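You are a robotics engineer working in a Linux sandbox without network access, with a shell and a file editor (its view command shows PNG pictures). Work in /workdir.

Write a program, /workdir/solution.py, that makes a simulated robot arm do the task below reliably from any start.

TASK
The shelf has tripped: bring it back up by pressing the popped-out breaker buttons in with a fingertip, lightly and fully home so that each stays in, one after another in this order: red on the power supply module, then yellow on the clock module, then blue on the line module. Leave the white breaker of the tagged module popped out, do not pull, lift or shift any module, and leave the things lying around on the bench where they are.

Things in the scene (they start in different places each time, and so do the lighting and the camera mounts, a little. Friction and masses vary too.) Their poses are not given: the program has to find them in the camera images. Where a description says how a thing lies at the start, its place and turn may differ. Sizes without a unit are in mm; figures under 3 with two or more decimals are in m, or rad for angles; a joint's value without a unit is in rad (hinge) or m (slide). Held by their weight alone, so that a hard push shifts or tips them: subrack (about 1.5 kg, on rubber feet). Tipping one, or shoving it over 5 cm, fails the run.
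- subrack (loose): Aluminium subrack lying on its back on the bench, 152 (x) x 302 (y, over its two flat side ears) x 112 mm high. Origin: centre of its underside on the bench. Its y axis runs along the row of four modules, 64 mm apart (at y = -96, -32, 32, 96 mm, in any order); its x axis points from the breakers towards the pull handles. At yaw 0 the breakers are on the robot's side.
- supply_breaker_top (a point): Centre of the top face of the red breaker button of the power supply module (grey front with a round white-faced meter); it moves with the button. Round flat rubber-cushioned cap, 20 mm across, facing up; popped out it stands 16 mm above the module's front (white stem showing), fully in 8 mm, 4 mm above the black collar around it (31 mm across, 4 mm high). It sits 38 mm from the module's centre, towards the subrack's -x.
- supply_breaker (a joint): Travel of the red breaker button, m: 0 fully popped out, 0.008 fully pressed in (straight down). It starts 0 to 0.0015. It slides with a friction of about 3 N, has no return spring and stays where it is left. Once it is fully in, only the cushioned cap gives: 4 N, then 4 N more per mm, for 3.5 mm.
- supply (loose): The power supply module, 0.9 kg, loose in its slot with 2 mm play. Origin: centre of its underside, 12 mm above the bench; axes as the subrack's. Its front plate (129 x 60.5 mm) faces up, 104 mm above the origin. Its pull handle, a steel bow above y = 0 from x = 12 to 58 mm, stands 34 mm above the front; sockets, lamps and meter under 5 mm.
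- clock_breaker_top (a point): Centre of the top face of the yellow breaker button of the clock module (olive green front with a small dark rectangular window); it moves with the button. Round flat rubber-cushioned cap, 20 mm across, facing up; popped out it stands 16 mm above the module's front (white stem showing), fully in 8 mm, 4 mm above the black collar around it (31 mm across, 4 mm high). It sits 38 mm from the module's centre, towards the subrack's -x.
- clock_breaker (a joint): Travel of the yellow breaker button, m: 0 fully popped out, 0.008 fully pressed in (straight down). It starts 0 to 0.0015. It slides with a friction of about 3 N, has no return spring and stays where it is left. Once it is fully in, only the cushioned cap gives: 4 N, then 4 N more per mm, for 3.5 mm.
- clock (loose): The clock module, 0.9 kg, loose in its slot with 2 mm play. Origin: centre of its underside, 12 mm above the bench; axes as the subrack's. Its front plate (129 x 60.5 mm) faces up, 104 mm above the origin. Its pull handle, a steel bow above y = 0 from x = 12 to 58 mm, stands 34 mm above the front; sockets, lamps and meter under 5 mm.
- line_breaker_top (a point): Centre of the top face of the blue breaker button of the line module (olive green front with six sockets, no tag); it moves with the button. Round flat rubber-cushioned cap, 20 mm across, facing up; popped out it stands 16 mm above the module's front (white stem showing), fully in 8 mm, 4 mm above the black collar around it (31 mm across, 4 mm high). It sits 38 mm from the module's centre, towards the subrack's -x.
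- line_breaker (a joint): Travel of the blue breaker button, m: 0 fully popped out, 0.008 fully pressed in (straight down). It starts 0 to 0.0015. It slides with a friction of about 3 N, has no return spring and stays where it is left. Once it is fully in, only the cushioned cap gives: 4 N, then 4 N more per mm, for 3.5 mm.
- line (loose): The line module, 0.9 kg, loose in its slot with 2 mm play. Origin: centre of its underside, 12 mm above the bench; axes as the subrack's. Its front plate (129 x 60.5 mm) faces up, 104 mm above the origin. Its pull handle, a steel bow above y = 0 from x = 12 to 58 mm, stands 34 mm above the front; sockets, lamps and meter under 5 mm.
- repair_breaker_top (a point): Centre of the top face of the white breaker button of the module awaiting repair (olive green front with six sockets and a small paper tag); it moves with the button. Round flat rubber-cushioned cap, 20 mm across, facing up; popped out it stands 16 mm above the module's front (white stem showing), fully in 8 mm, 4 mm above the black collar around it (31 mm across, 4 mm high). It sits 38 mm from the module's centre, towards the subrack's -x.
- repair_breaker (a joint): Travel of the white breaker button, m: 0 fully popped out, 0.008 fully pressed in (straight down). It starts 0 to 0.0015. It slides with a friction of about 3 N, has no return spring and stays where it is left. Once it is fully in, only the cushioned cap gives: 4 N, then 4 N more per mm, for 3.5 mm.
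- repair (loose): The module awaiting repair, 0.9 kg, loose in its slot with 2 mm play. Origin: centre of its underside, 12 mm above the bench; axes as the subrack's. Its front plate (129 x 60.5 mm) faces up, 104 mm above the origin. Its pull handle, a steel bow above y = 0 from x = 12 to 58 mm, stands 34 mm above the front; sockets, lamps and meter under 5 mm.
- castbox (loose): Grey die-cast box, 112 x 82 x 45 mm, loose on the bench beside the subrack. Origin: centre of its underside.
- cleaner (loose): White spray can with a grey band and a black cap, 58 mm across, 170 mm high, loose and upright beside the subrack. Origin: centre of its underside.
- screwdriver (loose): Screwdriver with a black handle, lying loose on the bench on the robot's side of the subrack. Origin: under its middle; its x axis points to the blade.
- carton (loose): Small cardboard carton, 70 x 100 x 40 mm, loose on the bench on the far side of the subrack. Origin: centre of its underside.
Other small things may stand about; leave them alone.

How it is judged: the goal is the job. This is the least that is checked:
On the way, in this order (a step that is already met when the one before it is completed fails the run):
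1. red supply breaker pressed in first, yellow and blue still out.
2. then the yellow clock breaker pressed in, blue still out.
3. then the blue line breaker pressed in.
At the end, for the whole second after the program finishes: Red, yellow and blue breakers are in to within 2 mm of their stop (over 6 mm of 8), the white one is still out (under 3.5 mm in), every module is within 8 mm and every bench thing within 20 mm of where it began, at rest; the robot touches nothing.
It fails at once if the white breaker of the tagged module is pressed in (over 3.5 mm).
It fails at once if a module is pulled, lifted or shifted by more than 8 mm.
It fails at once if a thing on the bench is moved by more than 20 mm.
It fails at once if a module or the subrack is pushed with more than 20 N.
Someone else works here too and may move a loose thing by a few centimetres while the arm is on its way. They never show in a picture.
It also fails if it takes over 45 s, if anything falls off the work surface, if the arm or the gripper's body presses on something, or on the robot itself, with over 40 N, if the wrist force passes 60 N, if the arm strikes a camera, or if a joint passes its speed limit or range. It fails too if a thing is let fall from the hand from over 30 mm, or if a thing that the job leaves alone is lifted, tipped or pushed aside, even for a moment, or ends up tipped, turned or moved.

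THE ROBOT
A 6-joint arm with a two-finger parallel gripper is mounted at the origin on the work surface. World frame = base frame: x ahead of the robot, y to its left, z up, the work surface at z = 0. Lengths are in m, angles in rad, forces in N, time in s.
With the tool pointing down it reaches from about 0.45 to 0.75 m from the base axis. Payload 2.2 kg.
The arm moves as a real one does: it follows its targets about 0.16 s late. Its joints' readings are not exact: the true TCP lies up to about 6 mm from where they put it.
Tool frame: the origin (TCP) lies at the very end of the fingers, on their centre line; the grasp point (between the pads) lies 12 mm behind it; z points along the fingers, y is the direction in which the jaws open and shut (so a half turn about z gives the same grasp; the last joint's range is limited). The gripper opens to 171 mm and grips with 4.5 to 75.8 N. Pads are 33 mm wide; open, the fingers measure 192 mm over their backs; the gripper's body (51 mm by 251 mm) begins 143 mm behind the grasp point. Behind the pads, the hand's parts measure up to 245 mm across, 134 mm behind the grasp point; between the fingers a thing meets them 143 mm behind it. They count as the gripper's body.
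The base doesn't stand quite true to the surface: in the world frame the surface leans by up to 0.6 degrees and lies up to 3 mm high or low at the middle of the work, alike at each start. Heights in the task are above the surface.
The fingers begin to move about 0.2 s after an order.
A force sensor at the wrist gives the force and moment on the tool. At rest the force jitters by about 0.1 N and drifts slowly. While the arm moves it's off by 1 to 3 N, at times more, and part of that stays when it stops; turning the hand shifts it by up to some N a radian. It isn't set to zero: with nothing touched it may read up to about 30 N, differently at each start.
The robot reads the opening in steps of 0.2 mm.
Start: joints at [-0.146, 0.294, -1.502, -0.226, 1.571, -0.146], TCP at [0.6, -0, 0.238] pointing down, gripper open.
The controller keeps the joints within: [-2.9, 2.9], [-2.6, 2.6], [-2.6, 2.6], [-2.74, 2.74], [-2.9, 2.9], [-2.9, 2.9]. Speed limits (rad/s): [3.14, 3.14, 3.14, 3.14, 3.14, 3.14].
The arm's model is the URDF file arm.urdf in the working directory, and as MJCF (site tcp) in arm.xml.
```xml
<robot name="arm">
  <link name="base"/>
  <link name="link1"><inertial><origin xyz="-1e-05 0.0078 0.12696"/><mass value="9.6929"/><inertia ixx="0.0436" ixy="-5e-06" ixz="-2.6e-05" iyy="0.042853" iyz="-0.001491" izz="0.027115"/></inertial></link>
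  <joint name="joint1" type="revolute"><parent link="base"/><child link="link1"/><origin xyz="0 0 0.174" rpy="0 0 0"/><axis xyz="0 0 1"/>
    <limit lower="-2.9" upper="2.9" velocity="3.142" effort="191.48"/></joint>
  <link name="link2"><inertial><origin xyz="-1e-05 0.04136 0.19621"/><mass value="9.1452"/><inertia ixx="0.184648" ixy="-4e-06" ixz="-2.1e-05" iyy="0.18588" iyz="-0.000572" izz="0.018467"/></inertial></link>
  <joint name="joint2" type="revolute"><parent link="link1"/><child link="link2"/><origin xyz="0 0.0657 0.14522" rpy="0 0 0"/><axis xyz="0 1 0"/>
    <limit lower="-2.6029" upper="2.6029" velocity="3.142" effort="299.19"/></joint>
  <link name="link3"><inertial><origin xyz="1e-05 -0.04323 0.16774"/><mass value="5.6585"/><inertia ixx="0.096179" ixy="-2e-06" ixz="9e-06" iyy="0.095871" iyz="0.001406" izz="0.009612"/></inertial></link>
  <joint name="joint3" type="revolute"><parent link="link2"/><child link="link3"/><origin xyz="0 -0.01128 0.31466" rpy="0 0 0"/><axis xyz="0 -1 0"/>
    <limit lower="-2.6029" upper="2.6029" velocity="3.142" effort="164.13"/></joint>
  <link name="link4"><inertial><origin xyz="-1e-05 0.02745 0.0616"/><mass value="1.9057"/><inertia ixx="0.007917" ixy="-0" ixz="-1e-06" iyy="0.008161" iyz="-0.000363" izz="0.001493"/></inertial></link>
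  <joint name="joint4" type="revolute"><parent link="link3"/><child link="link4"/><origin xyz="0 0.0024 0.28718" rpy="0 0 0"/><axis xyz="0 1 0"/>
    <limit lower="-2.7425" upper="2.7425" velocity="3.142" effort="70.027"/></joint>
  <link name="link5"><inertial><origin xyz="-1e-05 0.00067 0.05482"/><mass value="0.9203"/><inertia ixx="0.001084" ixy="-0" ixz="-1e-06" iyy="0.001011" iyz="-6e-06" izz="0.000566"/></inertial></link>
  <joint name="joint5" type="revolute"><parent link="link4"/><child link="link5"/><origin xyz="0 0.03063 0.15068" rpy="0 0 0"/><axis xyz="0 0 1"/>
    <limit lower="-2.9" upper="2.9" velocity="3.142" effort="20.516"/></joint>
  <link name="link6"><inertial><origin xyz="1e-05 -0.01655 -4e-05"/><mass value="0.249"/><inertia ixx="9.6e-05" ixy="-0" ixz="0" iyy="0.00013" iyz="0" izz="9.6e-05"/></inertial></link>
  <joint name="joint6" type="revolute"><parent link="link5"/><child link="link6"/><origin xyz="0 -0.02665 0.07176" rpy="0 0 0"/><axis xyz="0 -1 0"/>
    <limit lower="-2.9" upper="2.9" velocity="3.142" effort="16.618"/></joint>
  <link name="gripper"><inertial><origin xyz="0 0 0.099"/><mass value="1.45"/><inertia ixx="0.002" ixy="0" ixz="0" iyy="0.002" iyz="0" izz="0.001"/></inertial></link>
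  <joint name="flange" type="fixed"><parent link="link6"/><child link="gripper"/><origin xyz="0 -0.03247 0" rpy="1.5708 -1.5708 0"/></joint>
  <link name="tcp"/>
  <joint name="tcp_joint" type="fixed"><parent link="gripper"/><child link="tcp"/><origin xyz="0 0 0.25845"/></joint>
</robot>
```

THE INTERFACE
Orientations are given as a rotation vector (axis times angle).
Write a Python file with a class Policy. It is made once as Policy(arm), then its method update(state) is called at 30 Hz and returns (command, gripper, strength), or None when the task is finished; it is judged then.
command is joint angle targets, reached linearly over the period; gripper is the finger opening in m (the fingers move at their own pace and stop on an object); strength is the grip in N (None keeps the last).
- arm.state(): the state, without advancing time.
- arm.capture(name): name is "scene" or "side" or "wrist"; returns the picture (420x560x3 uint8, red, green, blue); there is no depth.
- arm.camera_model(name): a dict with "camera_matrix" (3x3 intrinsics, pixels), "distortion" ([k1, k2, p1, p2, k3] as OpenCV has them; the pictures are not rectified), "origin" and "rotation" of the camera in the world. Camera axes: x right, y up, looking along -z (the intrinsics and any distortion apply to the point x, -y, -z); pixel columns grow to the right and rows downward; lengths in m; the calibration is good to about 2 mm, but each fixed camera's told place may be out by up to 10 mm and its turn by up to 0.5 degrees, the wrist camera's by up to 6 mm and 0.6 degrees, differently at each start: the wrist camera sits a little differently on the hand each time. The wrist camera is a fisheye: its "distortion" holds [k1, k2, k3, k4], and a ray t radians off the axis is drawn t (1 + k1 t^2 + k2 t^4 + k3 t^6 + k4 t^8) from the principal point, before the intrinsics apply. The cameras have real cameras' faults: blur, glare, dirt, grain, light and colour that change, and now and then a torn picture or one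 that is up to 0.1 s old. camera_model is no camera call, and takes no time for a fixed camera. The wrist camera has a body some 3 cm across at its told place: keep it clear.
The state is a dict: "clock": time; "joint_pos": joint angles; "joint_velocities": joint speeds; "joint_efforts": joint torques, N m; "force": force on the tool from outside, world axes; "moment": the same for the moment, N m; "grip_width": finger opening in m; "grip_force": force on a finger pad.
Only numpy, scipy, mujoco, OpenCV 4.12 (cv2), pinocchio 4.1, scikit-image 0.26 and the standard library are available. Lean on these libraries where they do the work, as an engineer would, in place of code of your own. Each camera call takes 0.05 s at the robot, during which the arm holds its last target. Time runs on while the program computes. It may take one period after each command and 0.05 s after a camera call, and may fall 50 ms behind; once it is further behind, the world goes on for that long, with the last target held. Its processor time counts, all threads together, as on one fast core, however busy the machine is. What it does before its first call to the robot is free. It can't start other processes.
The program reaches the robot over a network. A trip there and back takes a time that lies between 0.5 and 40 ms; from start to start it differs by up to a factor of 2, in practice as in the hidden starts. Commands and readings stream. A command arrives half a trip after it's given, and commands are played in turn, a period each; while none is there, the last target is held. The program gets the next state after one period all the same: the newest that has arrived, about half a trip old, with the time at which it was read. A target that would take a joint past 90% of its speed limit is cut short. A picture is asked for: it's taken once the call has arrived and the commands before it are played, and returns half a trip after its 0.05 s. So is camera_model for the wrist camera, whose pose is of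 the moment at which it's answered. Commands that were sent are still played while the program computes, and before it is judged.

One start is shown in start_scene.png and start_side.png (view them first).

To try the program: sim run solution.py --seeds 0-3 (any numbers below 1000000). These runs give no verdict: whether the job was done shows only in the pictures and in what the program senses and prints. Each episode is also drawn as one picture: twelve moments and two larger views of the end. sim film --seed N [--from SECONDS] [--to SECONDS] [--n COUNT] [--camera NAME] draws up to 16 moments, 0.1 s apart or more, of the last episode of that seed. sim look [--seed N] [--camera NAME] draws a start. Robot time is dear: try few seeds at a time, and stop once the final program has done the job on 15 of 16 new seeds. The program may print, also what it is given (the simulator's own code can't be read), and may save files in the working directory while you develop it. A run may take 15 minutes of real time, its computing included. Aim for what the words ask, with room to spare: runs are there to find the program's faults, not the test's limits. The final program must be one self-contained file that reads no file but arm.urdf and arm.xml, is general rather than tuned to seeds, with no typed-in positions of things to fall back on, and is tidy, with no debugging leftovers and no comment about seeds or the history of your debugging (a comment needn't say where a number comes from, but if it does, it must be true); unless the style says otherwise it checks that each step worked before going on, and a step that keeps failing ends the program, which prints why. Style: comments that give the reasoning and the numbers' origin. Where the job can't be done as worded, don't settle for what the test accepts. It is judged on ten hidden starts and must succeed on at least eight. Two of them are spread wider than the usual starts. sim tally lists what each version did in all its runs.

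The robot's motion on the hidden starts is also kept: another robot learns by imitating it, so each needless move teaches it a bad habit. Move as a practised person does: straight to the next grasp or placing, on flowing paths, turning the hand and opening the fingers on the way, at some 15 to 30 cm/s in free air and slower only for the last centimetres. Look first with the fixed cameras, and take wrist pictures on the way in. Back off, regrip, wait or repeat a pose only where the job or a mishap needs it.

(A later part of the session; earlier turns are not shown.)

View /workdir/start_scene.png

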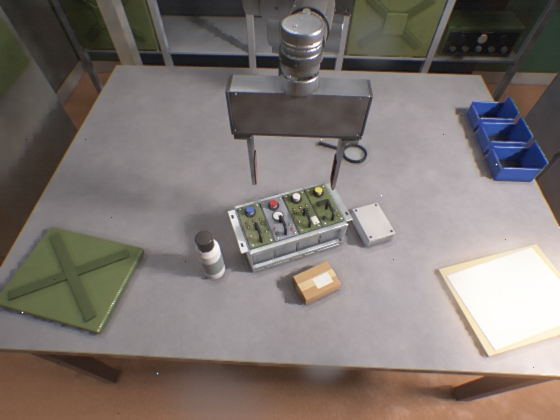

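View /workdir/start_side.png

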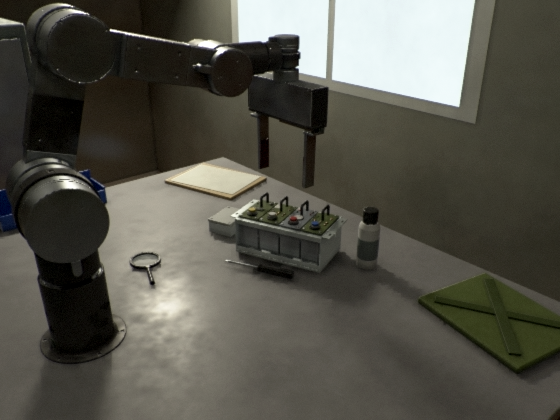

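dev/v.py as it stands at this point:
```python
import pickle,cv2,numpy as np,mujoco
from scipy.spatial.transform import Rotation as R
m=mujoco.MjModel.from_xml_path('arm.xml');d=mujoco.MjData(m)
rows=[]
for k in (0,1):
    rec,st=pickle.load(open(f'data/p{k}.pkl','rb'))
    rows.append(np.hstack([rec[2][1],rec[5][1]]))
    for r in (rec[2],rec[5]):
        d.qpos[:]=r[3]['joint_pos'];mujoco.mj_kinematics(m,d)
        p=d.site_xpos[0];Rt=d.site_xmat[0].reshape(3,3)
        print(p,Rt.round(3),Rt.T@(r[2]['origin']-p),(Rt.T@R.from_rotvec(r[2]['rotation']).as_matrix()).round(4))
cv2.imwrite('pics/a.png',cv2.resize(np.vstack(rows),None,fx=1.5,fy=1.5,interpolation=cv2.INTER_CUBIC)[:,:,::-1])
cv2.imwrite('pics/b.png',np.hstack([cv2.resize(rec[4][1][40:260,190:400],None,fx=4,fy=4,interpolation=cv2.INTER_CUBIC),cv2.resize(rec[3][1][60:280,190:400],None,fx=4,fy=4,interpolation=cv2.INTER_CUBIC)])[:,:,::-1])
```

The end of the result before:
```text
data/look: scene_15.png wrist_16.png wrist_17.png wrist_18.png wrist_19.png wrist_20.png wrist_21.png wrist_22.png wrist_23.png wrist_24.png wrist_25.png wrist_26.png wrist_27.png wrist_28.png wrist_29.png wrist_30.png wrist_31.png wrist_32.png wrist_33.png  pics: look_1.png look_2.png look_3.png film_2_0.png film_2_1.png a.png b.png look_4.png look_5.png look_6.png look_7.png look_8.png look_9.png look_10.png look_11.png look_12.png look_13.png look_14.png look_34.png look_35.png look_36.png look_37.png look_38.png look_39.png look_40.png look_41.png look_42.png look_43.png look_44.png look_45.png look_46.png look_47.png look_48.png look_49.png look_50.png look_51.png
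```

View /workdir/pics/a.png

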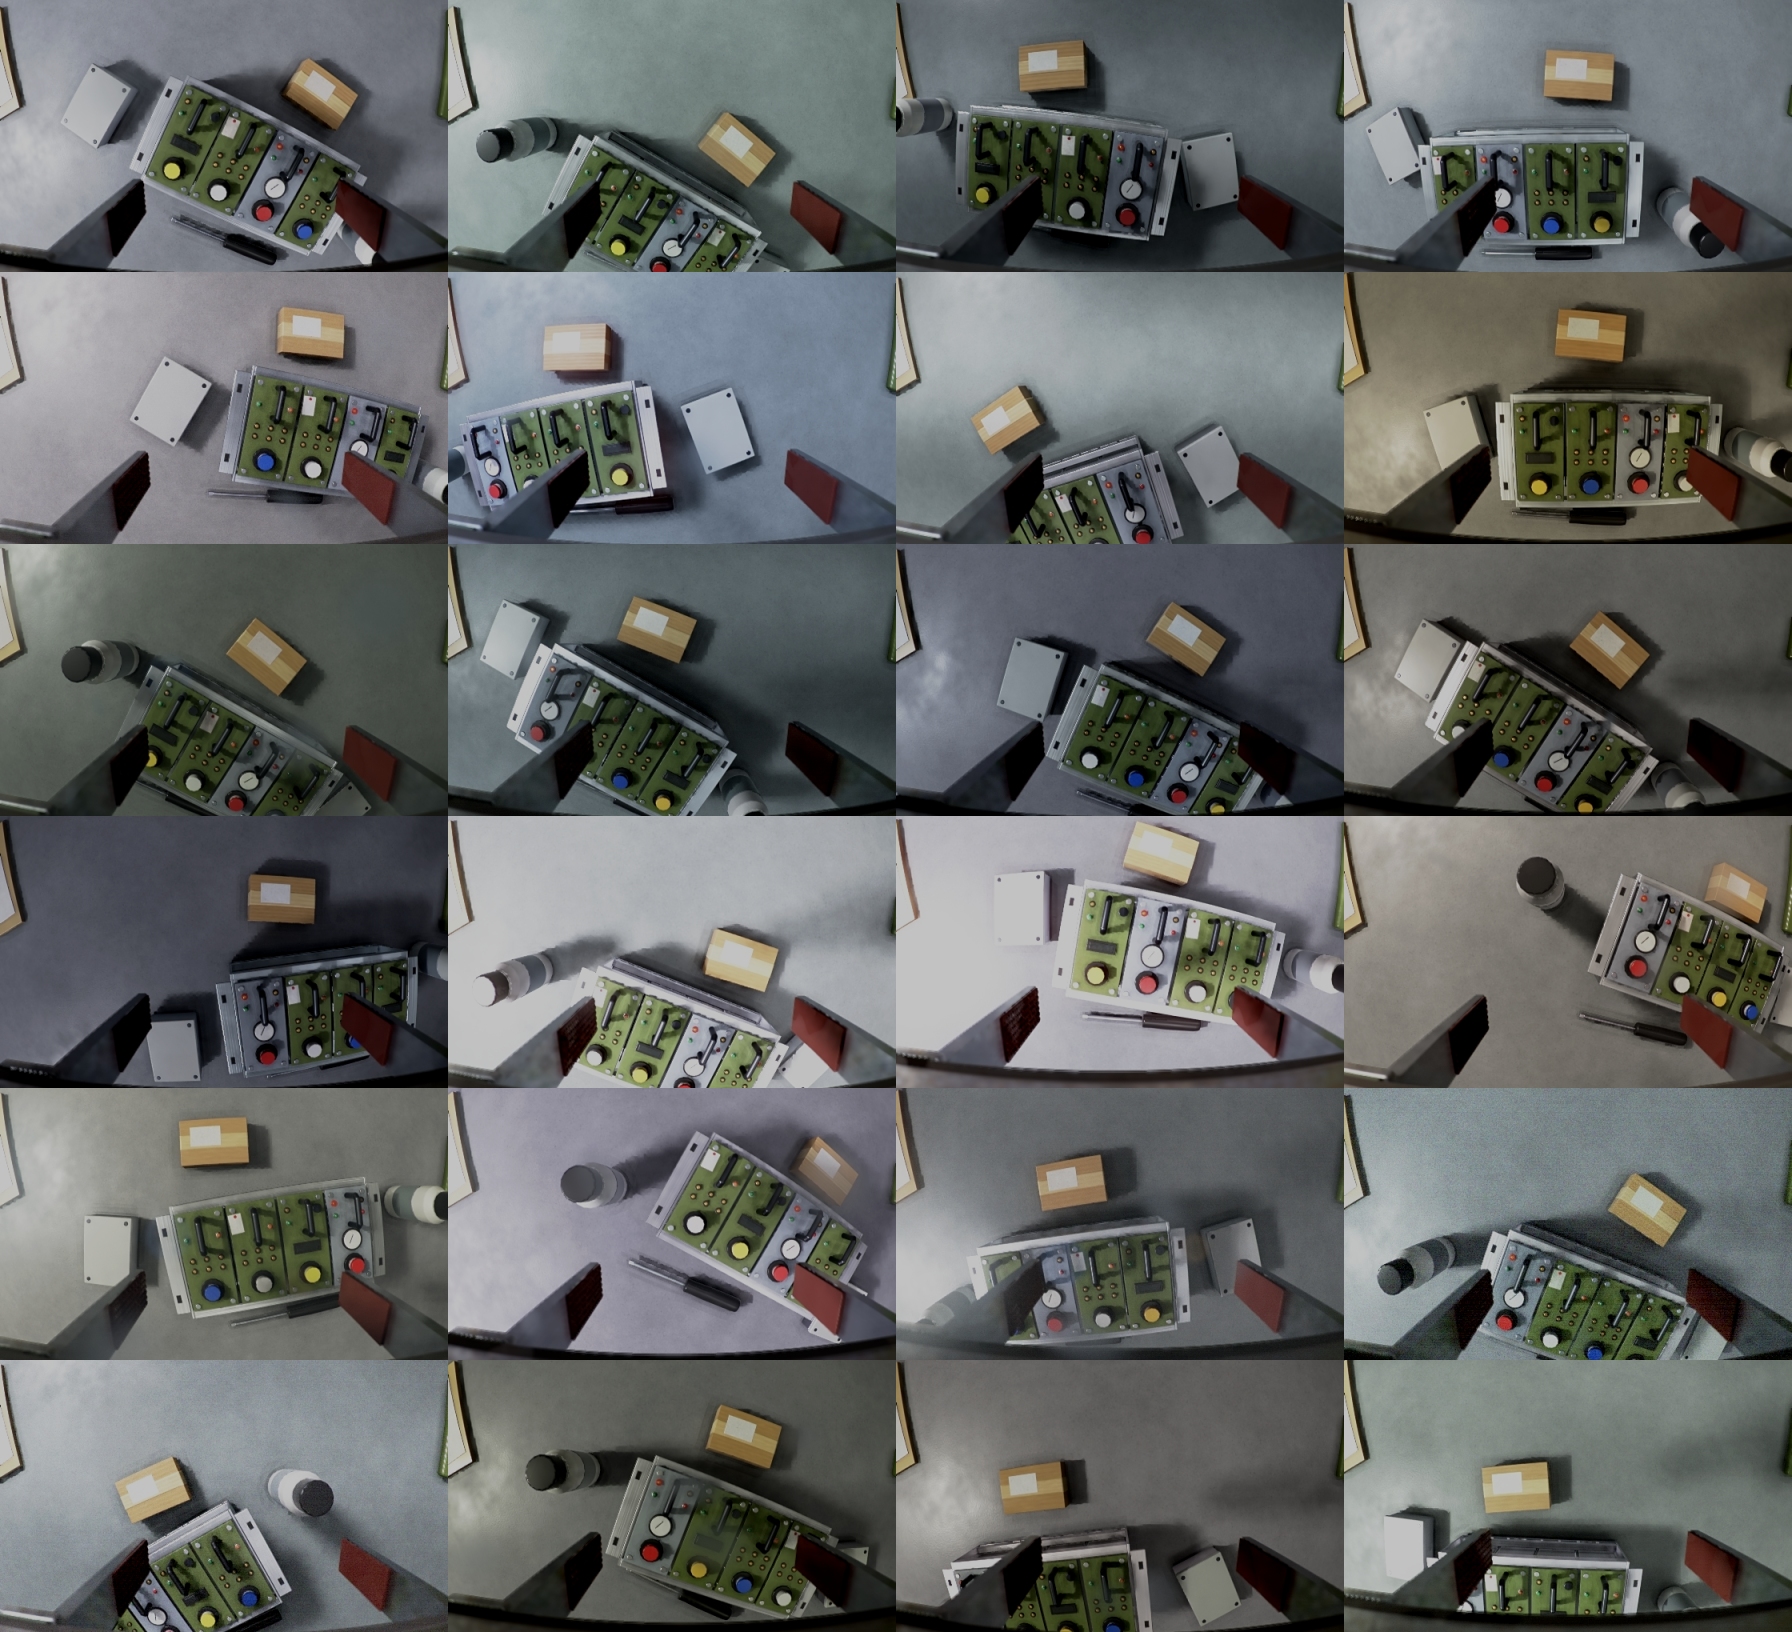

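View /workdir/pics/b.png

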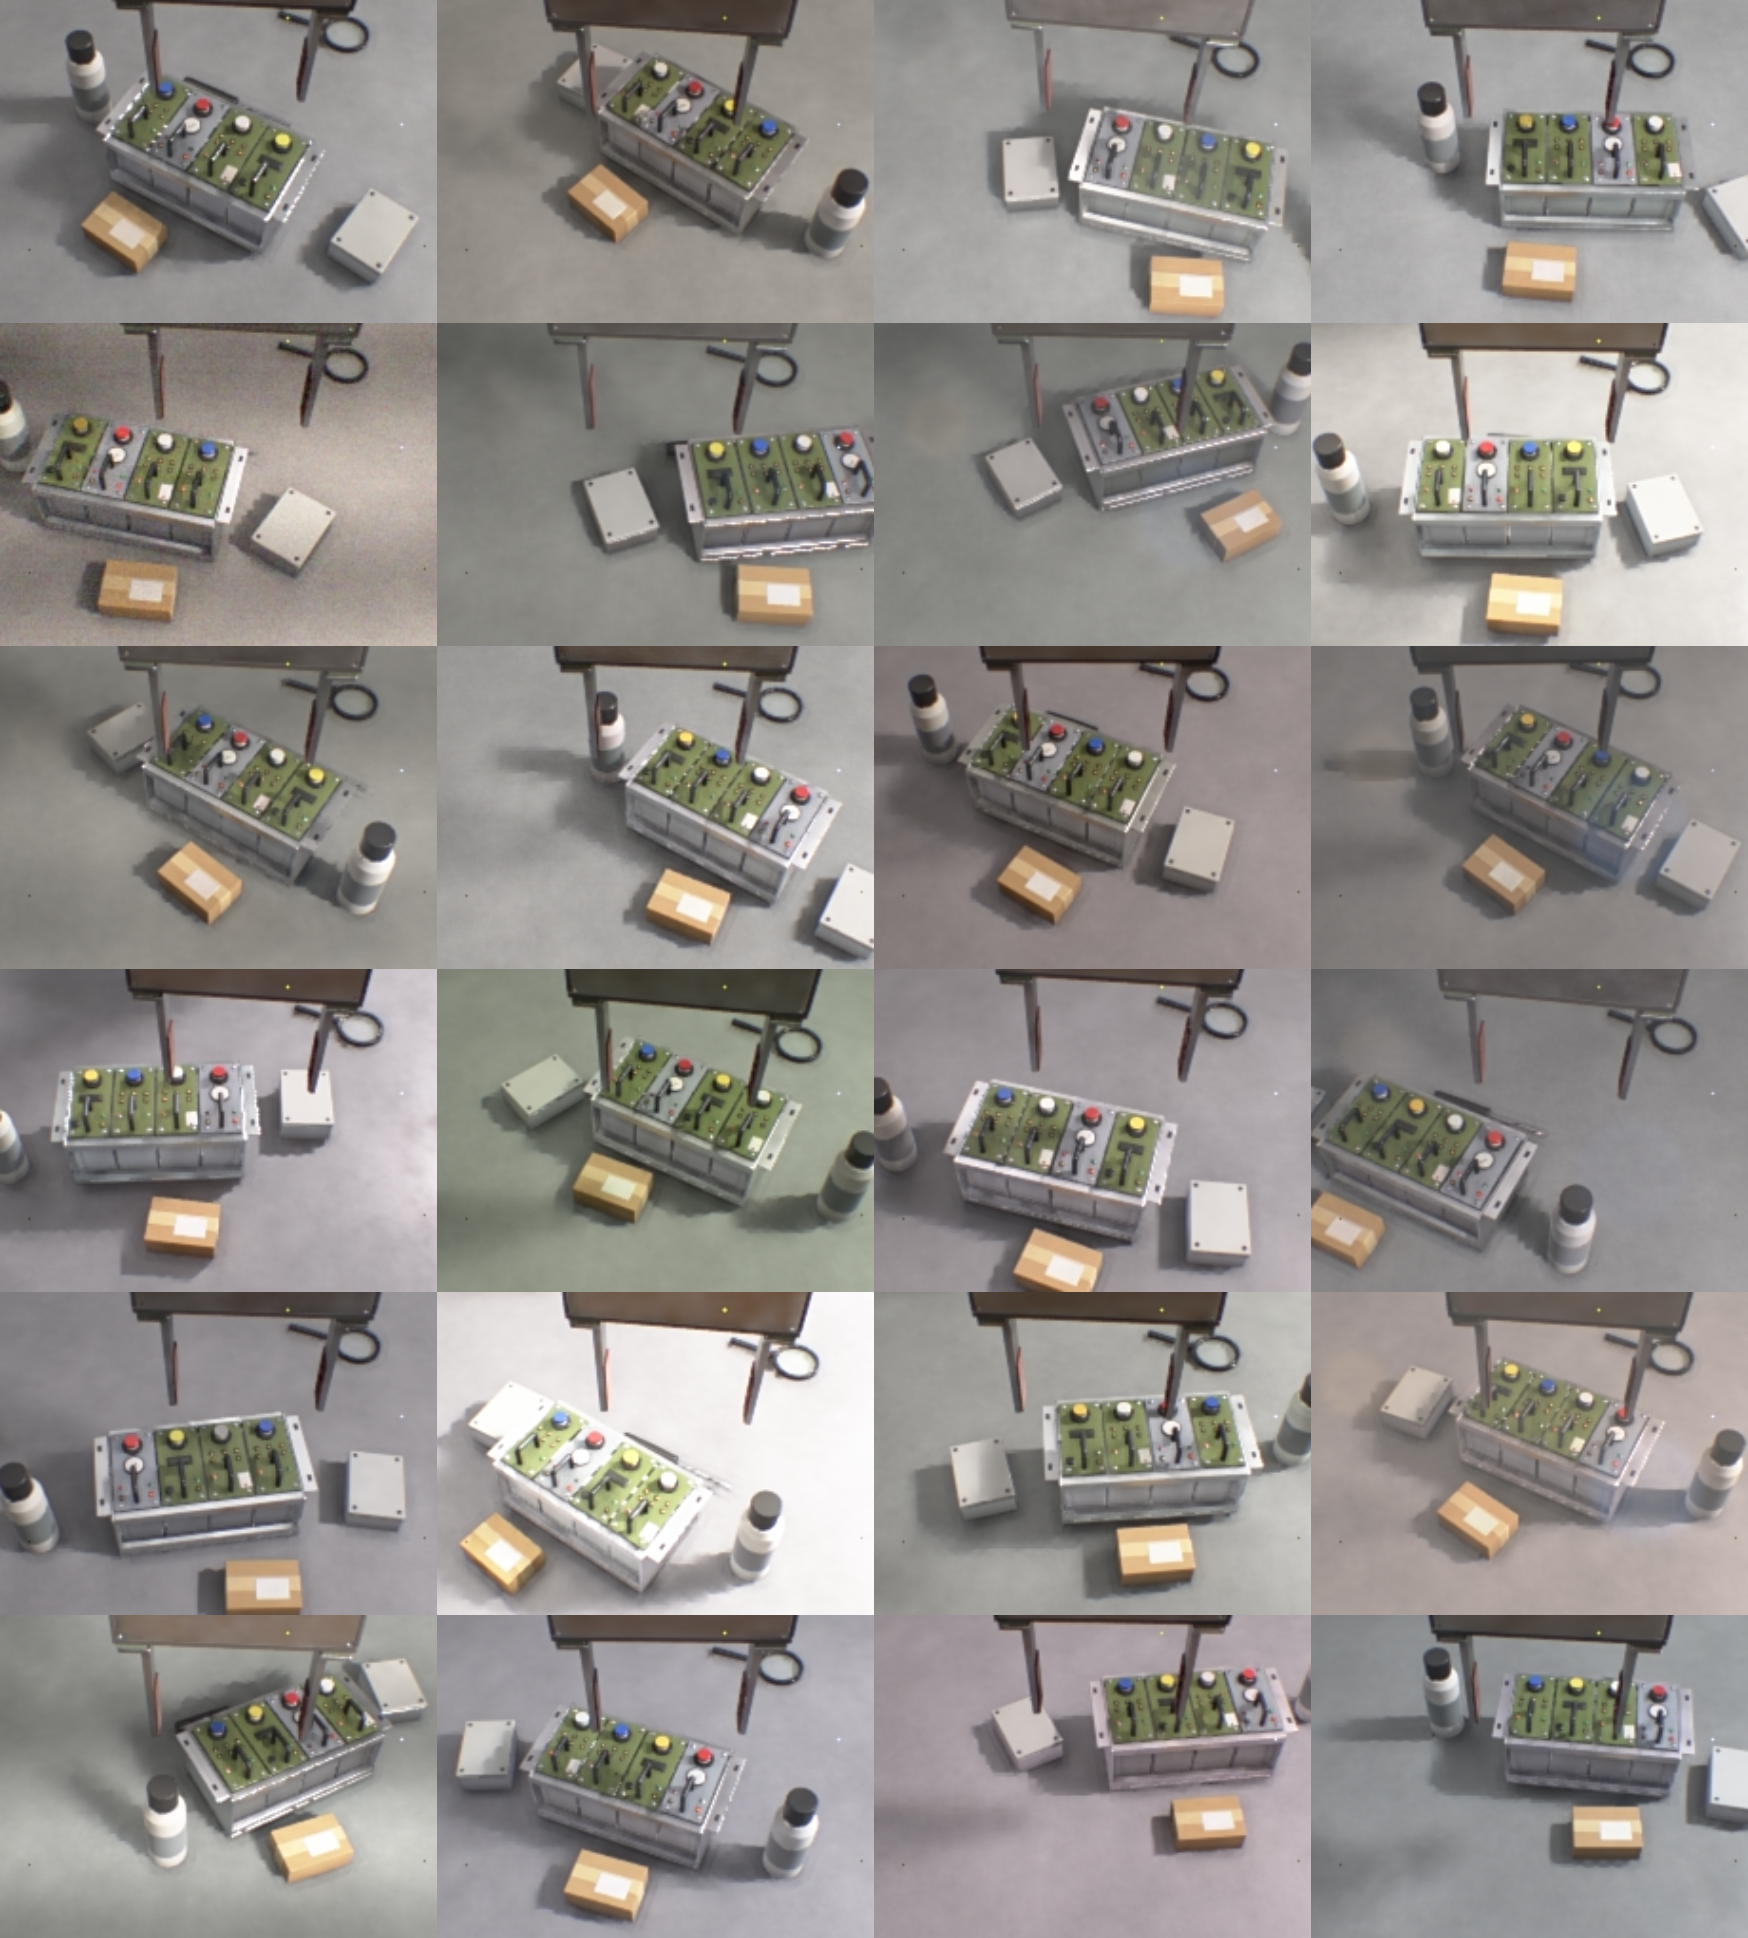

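```bash
cd /workdir; for s in $(seq 10 33); do f=$(sim look --seed $s --camera side | awk '{print $2}'); cp $f data/look/side_$s.png; done
cat > solution.py <<'E'
"""Reset the tripped shelf: press the red, yellow and blue breakers home, in that order.

The four caps stand in a row at a known pitch and height, so any one picture, redrawn as a
plan view at that height, gives the row's place.  The fixed cameras give the order of the
colours and a first aim.  The wrist camera corrects the aim on the way in and just above each
cap, since the subrack may be moved meanwhile.  The shut fingers make one flat fingertip, and
the depth of each press is found by feel, since heights are only known to about a centimetre.

Lengths are in m, forces in N, times in s.  Points in the plan are complex numbers, x + iy.
"""
import itertools
from collections import namedtuple

import cv2
import mujoco
import numpy as np
from scipy.spatial.transform import Rotation

cv2.setNumThreads(1)

# --- From the task's description -------------------------------------------------------------
PERIOD = 1 / 30
COLOURS = ("red", "yellow", "blue", "white")
TO_PRESS = COLOURS[:3]
PITCH = 0.064
SLOTS = PITCH * (np.arange(4) - 1.5)    # along the row, from its middle
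CAP_RADIUS = 0.010
CAP_OUT = 0.012 + 0.104 + 0.016         # module's underside + its front + popped-out cap
TRAVEL = 0.008

# --- Seeing ----------------------------------------------------------------------------------
CELL = 0.002                            # plan view's pixel: ten across a cap
MIN_CONTRAST = 0.12

Camera = namedtuple("Camera", "matrix distortion origin rotation fisheye")
Row = namedtuple("Row", "middle along score seen")


def plan(point):
    return complex(point[0], point[1])


def project(camera, points):
    """Pixels of world points."""
    rays = ((points - camera.origin) @ camera.rotation * (1, -1, -1)).reshape(-1, 1, 3)
    lens = cv2.fisheye.projectPoints if camera.fisheye else cv2.projectPoints
    return lens(rays, np.zeros(3), np.zeros(3), camera.matrix, camera.distortion)[0].reshape(-1, 2)


def plan_view(image, camera, centre, reach):
    """The picture as seen from straight above at the caps' height, and its first pixel's place."""
    step = 10                           # the lens is smooth: project every 10th cell, interpolate
    count = int(np.ceil(2 * reach / (step * CELL)))
    corner = centre - (count * step - 1) * CELL / 2 * (1 + 1j)
    ticks = (np.arange(count) * step + (step - 1) / 2) * CELL
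    x, y = np.meshgrid(corner.real + ticks, corner.imag + ticks)
    pixels = project(camera, np.stack([x, y, np.full_like(x, CAP_OUT)], -1).reshape(-1, 3))
    grid = cv2.resize(pixels.reshape(count, count, 2).astype(np.float32), None, fx=step, fy=step)
    return cv2.remap(image, grid, None, cv2.INTER_LINEAR, borderMode=cv2.BORDER_REPLICATE), corner


def disc(radius):
    ticks = np.arange(-int(radius / CELL) - 1, int(radius / CELL) + 2)
    weights = np.clip(radius / CELL + 0.5 - np.hypot(*np.meshgrid(ticks, ticks)), 0, 1)
    return (weights / weights.sum()).astype(np.float32)


def find_caps(image, camera, centre, reach):
    """For each colour, the few most cap-like spots as (place at popped-out height, contrast)."""
    view, corner = plan_view(image, camera, centre, reach)
    # Bench, subrack and hand are grey and fill most of the view: that gives the white balance.
    grey = np.median(view[::6, ::6].reshape(-1, 3), axis=0) + 1
    r, g, b = (c.astype(np.float32) * np.float32(grey.mean() / m) for c, m in zip(cv2.split(view), grey))
    tints = {"red": r - np.maximum(g, b), "yellow": np.minimum(r, g) - b,
             "blue": b - (r + g) / 2, "white": np.minimum(np.minimum(r, g), b)}
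    face = disc(0.8 * CAP_RADIUS)
    brightness = cv2.filter2D(np.maximum(np.maximum(r, g), b), -1, face) + 25
    ring = (disc(0.0155) * 0).astype(np.uint8)
    n = ring.shape[0] // 2
    cv2.circle(ring, (n, n), 7, 1, 1)
    caps = {}
    for colour, tint in tints.items():
        tint = np.maximum(tint, 0)
        inside = cv2.filter2D(tint, -1, face)
        soft = cv2.blur(tint, (3, 3))
        mean = cv2.filter2D(tint, -1, ring.astype(np.float32) / ring.sum())
        most = cv2.dilate(soft, ring)
        contrast = (inside - 0.5 * (mean + most)) / brightness
        peaks = (contrast == cv2.dilate(contrast, np.ones((9, 9), np.uint8))) & (contrast > MIN_CONTRAST)
        peaks[:6] = peaks[-6:] = peaks[:, :6] = peaks[:, -6:] = False
        caps[colour] = []
        for v, u in sorted(zip(*np.nonzero(peaks)), key=lambda vu: -contrast[vu])[:4]:
            patch = inside[v - 4:v + 5, u - 4:u + 5]
            weights = cv2.moments(np.maximum(patch - 0.7 * inside[v, u], 0))
            shift = complex(weights["m10"], weights["m01"]) / weights["m00"] - (4 + 4j)
            caps[colour].append((corner + CELL * (complex(u, v) + shift), float(contrast[v, u])))
    return caps
E
cat > dev/tv.py <<'E'
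import sys,pickle,time;sys.path.insert(0,'.')
from solution import *
recs=[pickle.load(open(f'data/p{k}.pkl','rb'))[0] for k in (0,1)]
def cam(i):
    m=recs[0][i][2];m2=recs[1][i][2]
    return Camera(m['camera_matrix'],m['distortion'],(m['origin']+m2['origin'])/2,Rotation.from_rotvec((m['rotation']+m2['rotation'])/2).as_matrix(),i==2)
for i,name in enumerate(['scene','side','wrist']):
    c=cam(i);ims=[]
    for s in range(10,34):
        im=cv2.imread(f'data/look/{name}_{s}.png')[:,:,::-1].copy()
        t=time.perf_counter();caps=find_caps(im,c,0.6+0j,0.3);t=time.perf_counter()-t
        v,cor=plan_view(im,c,0.6+0j,0.3);v=np.ascontiguousarray(v)
        for col,rgb in zip(COLOURS,[(255,0,0),(255,255,0),(0,160,255),(255,0,255)]):
            for p,sc in caps[col]:
                q=(p-cor)/CELL;cv2.circle(v,(round(q.real),round(q.imag)),9,rgb,1);cv2.putText(v,'%d'%(sc*100),(int(q.real)-30,int(q.imag)+4),0,.38,rgb)
        ims.append(v)
    print(t)
    cv2.imwrite(f'pics/{name}.png',np.vstack([np.hstack(ims[i:i+6]) for i in range(0,24,6)])[:,:,::-1])
E
python dev/tv.py
```

View /workdir/pics/scene.png

View /workdir/pics/side.png

View /workdir/pics/wrist.png

```text
0.026938790000031076
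0.02323749599997882
0.025275917999977082
```

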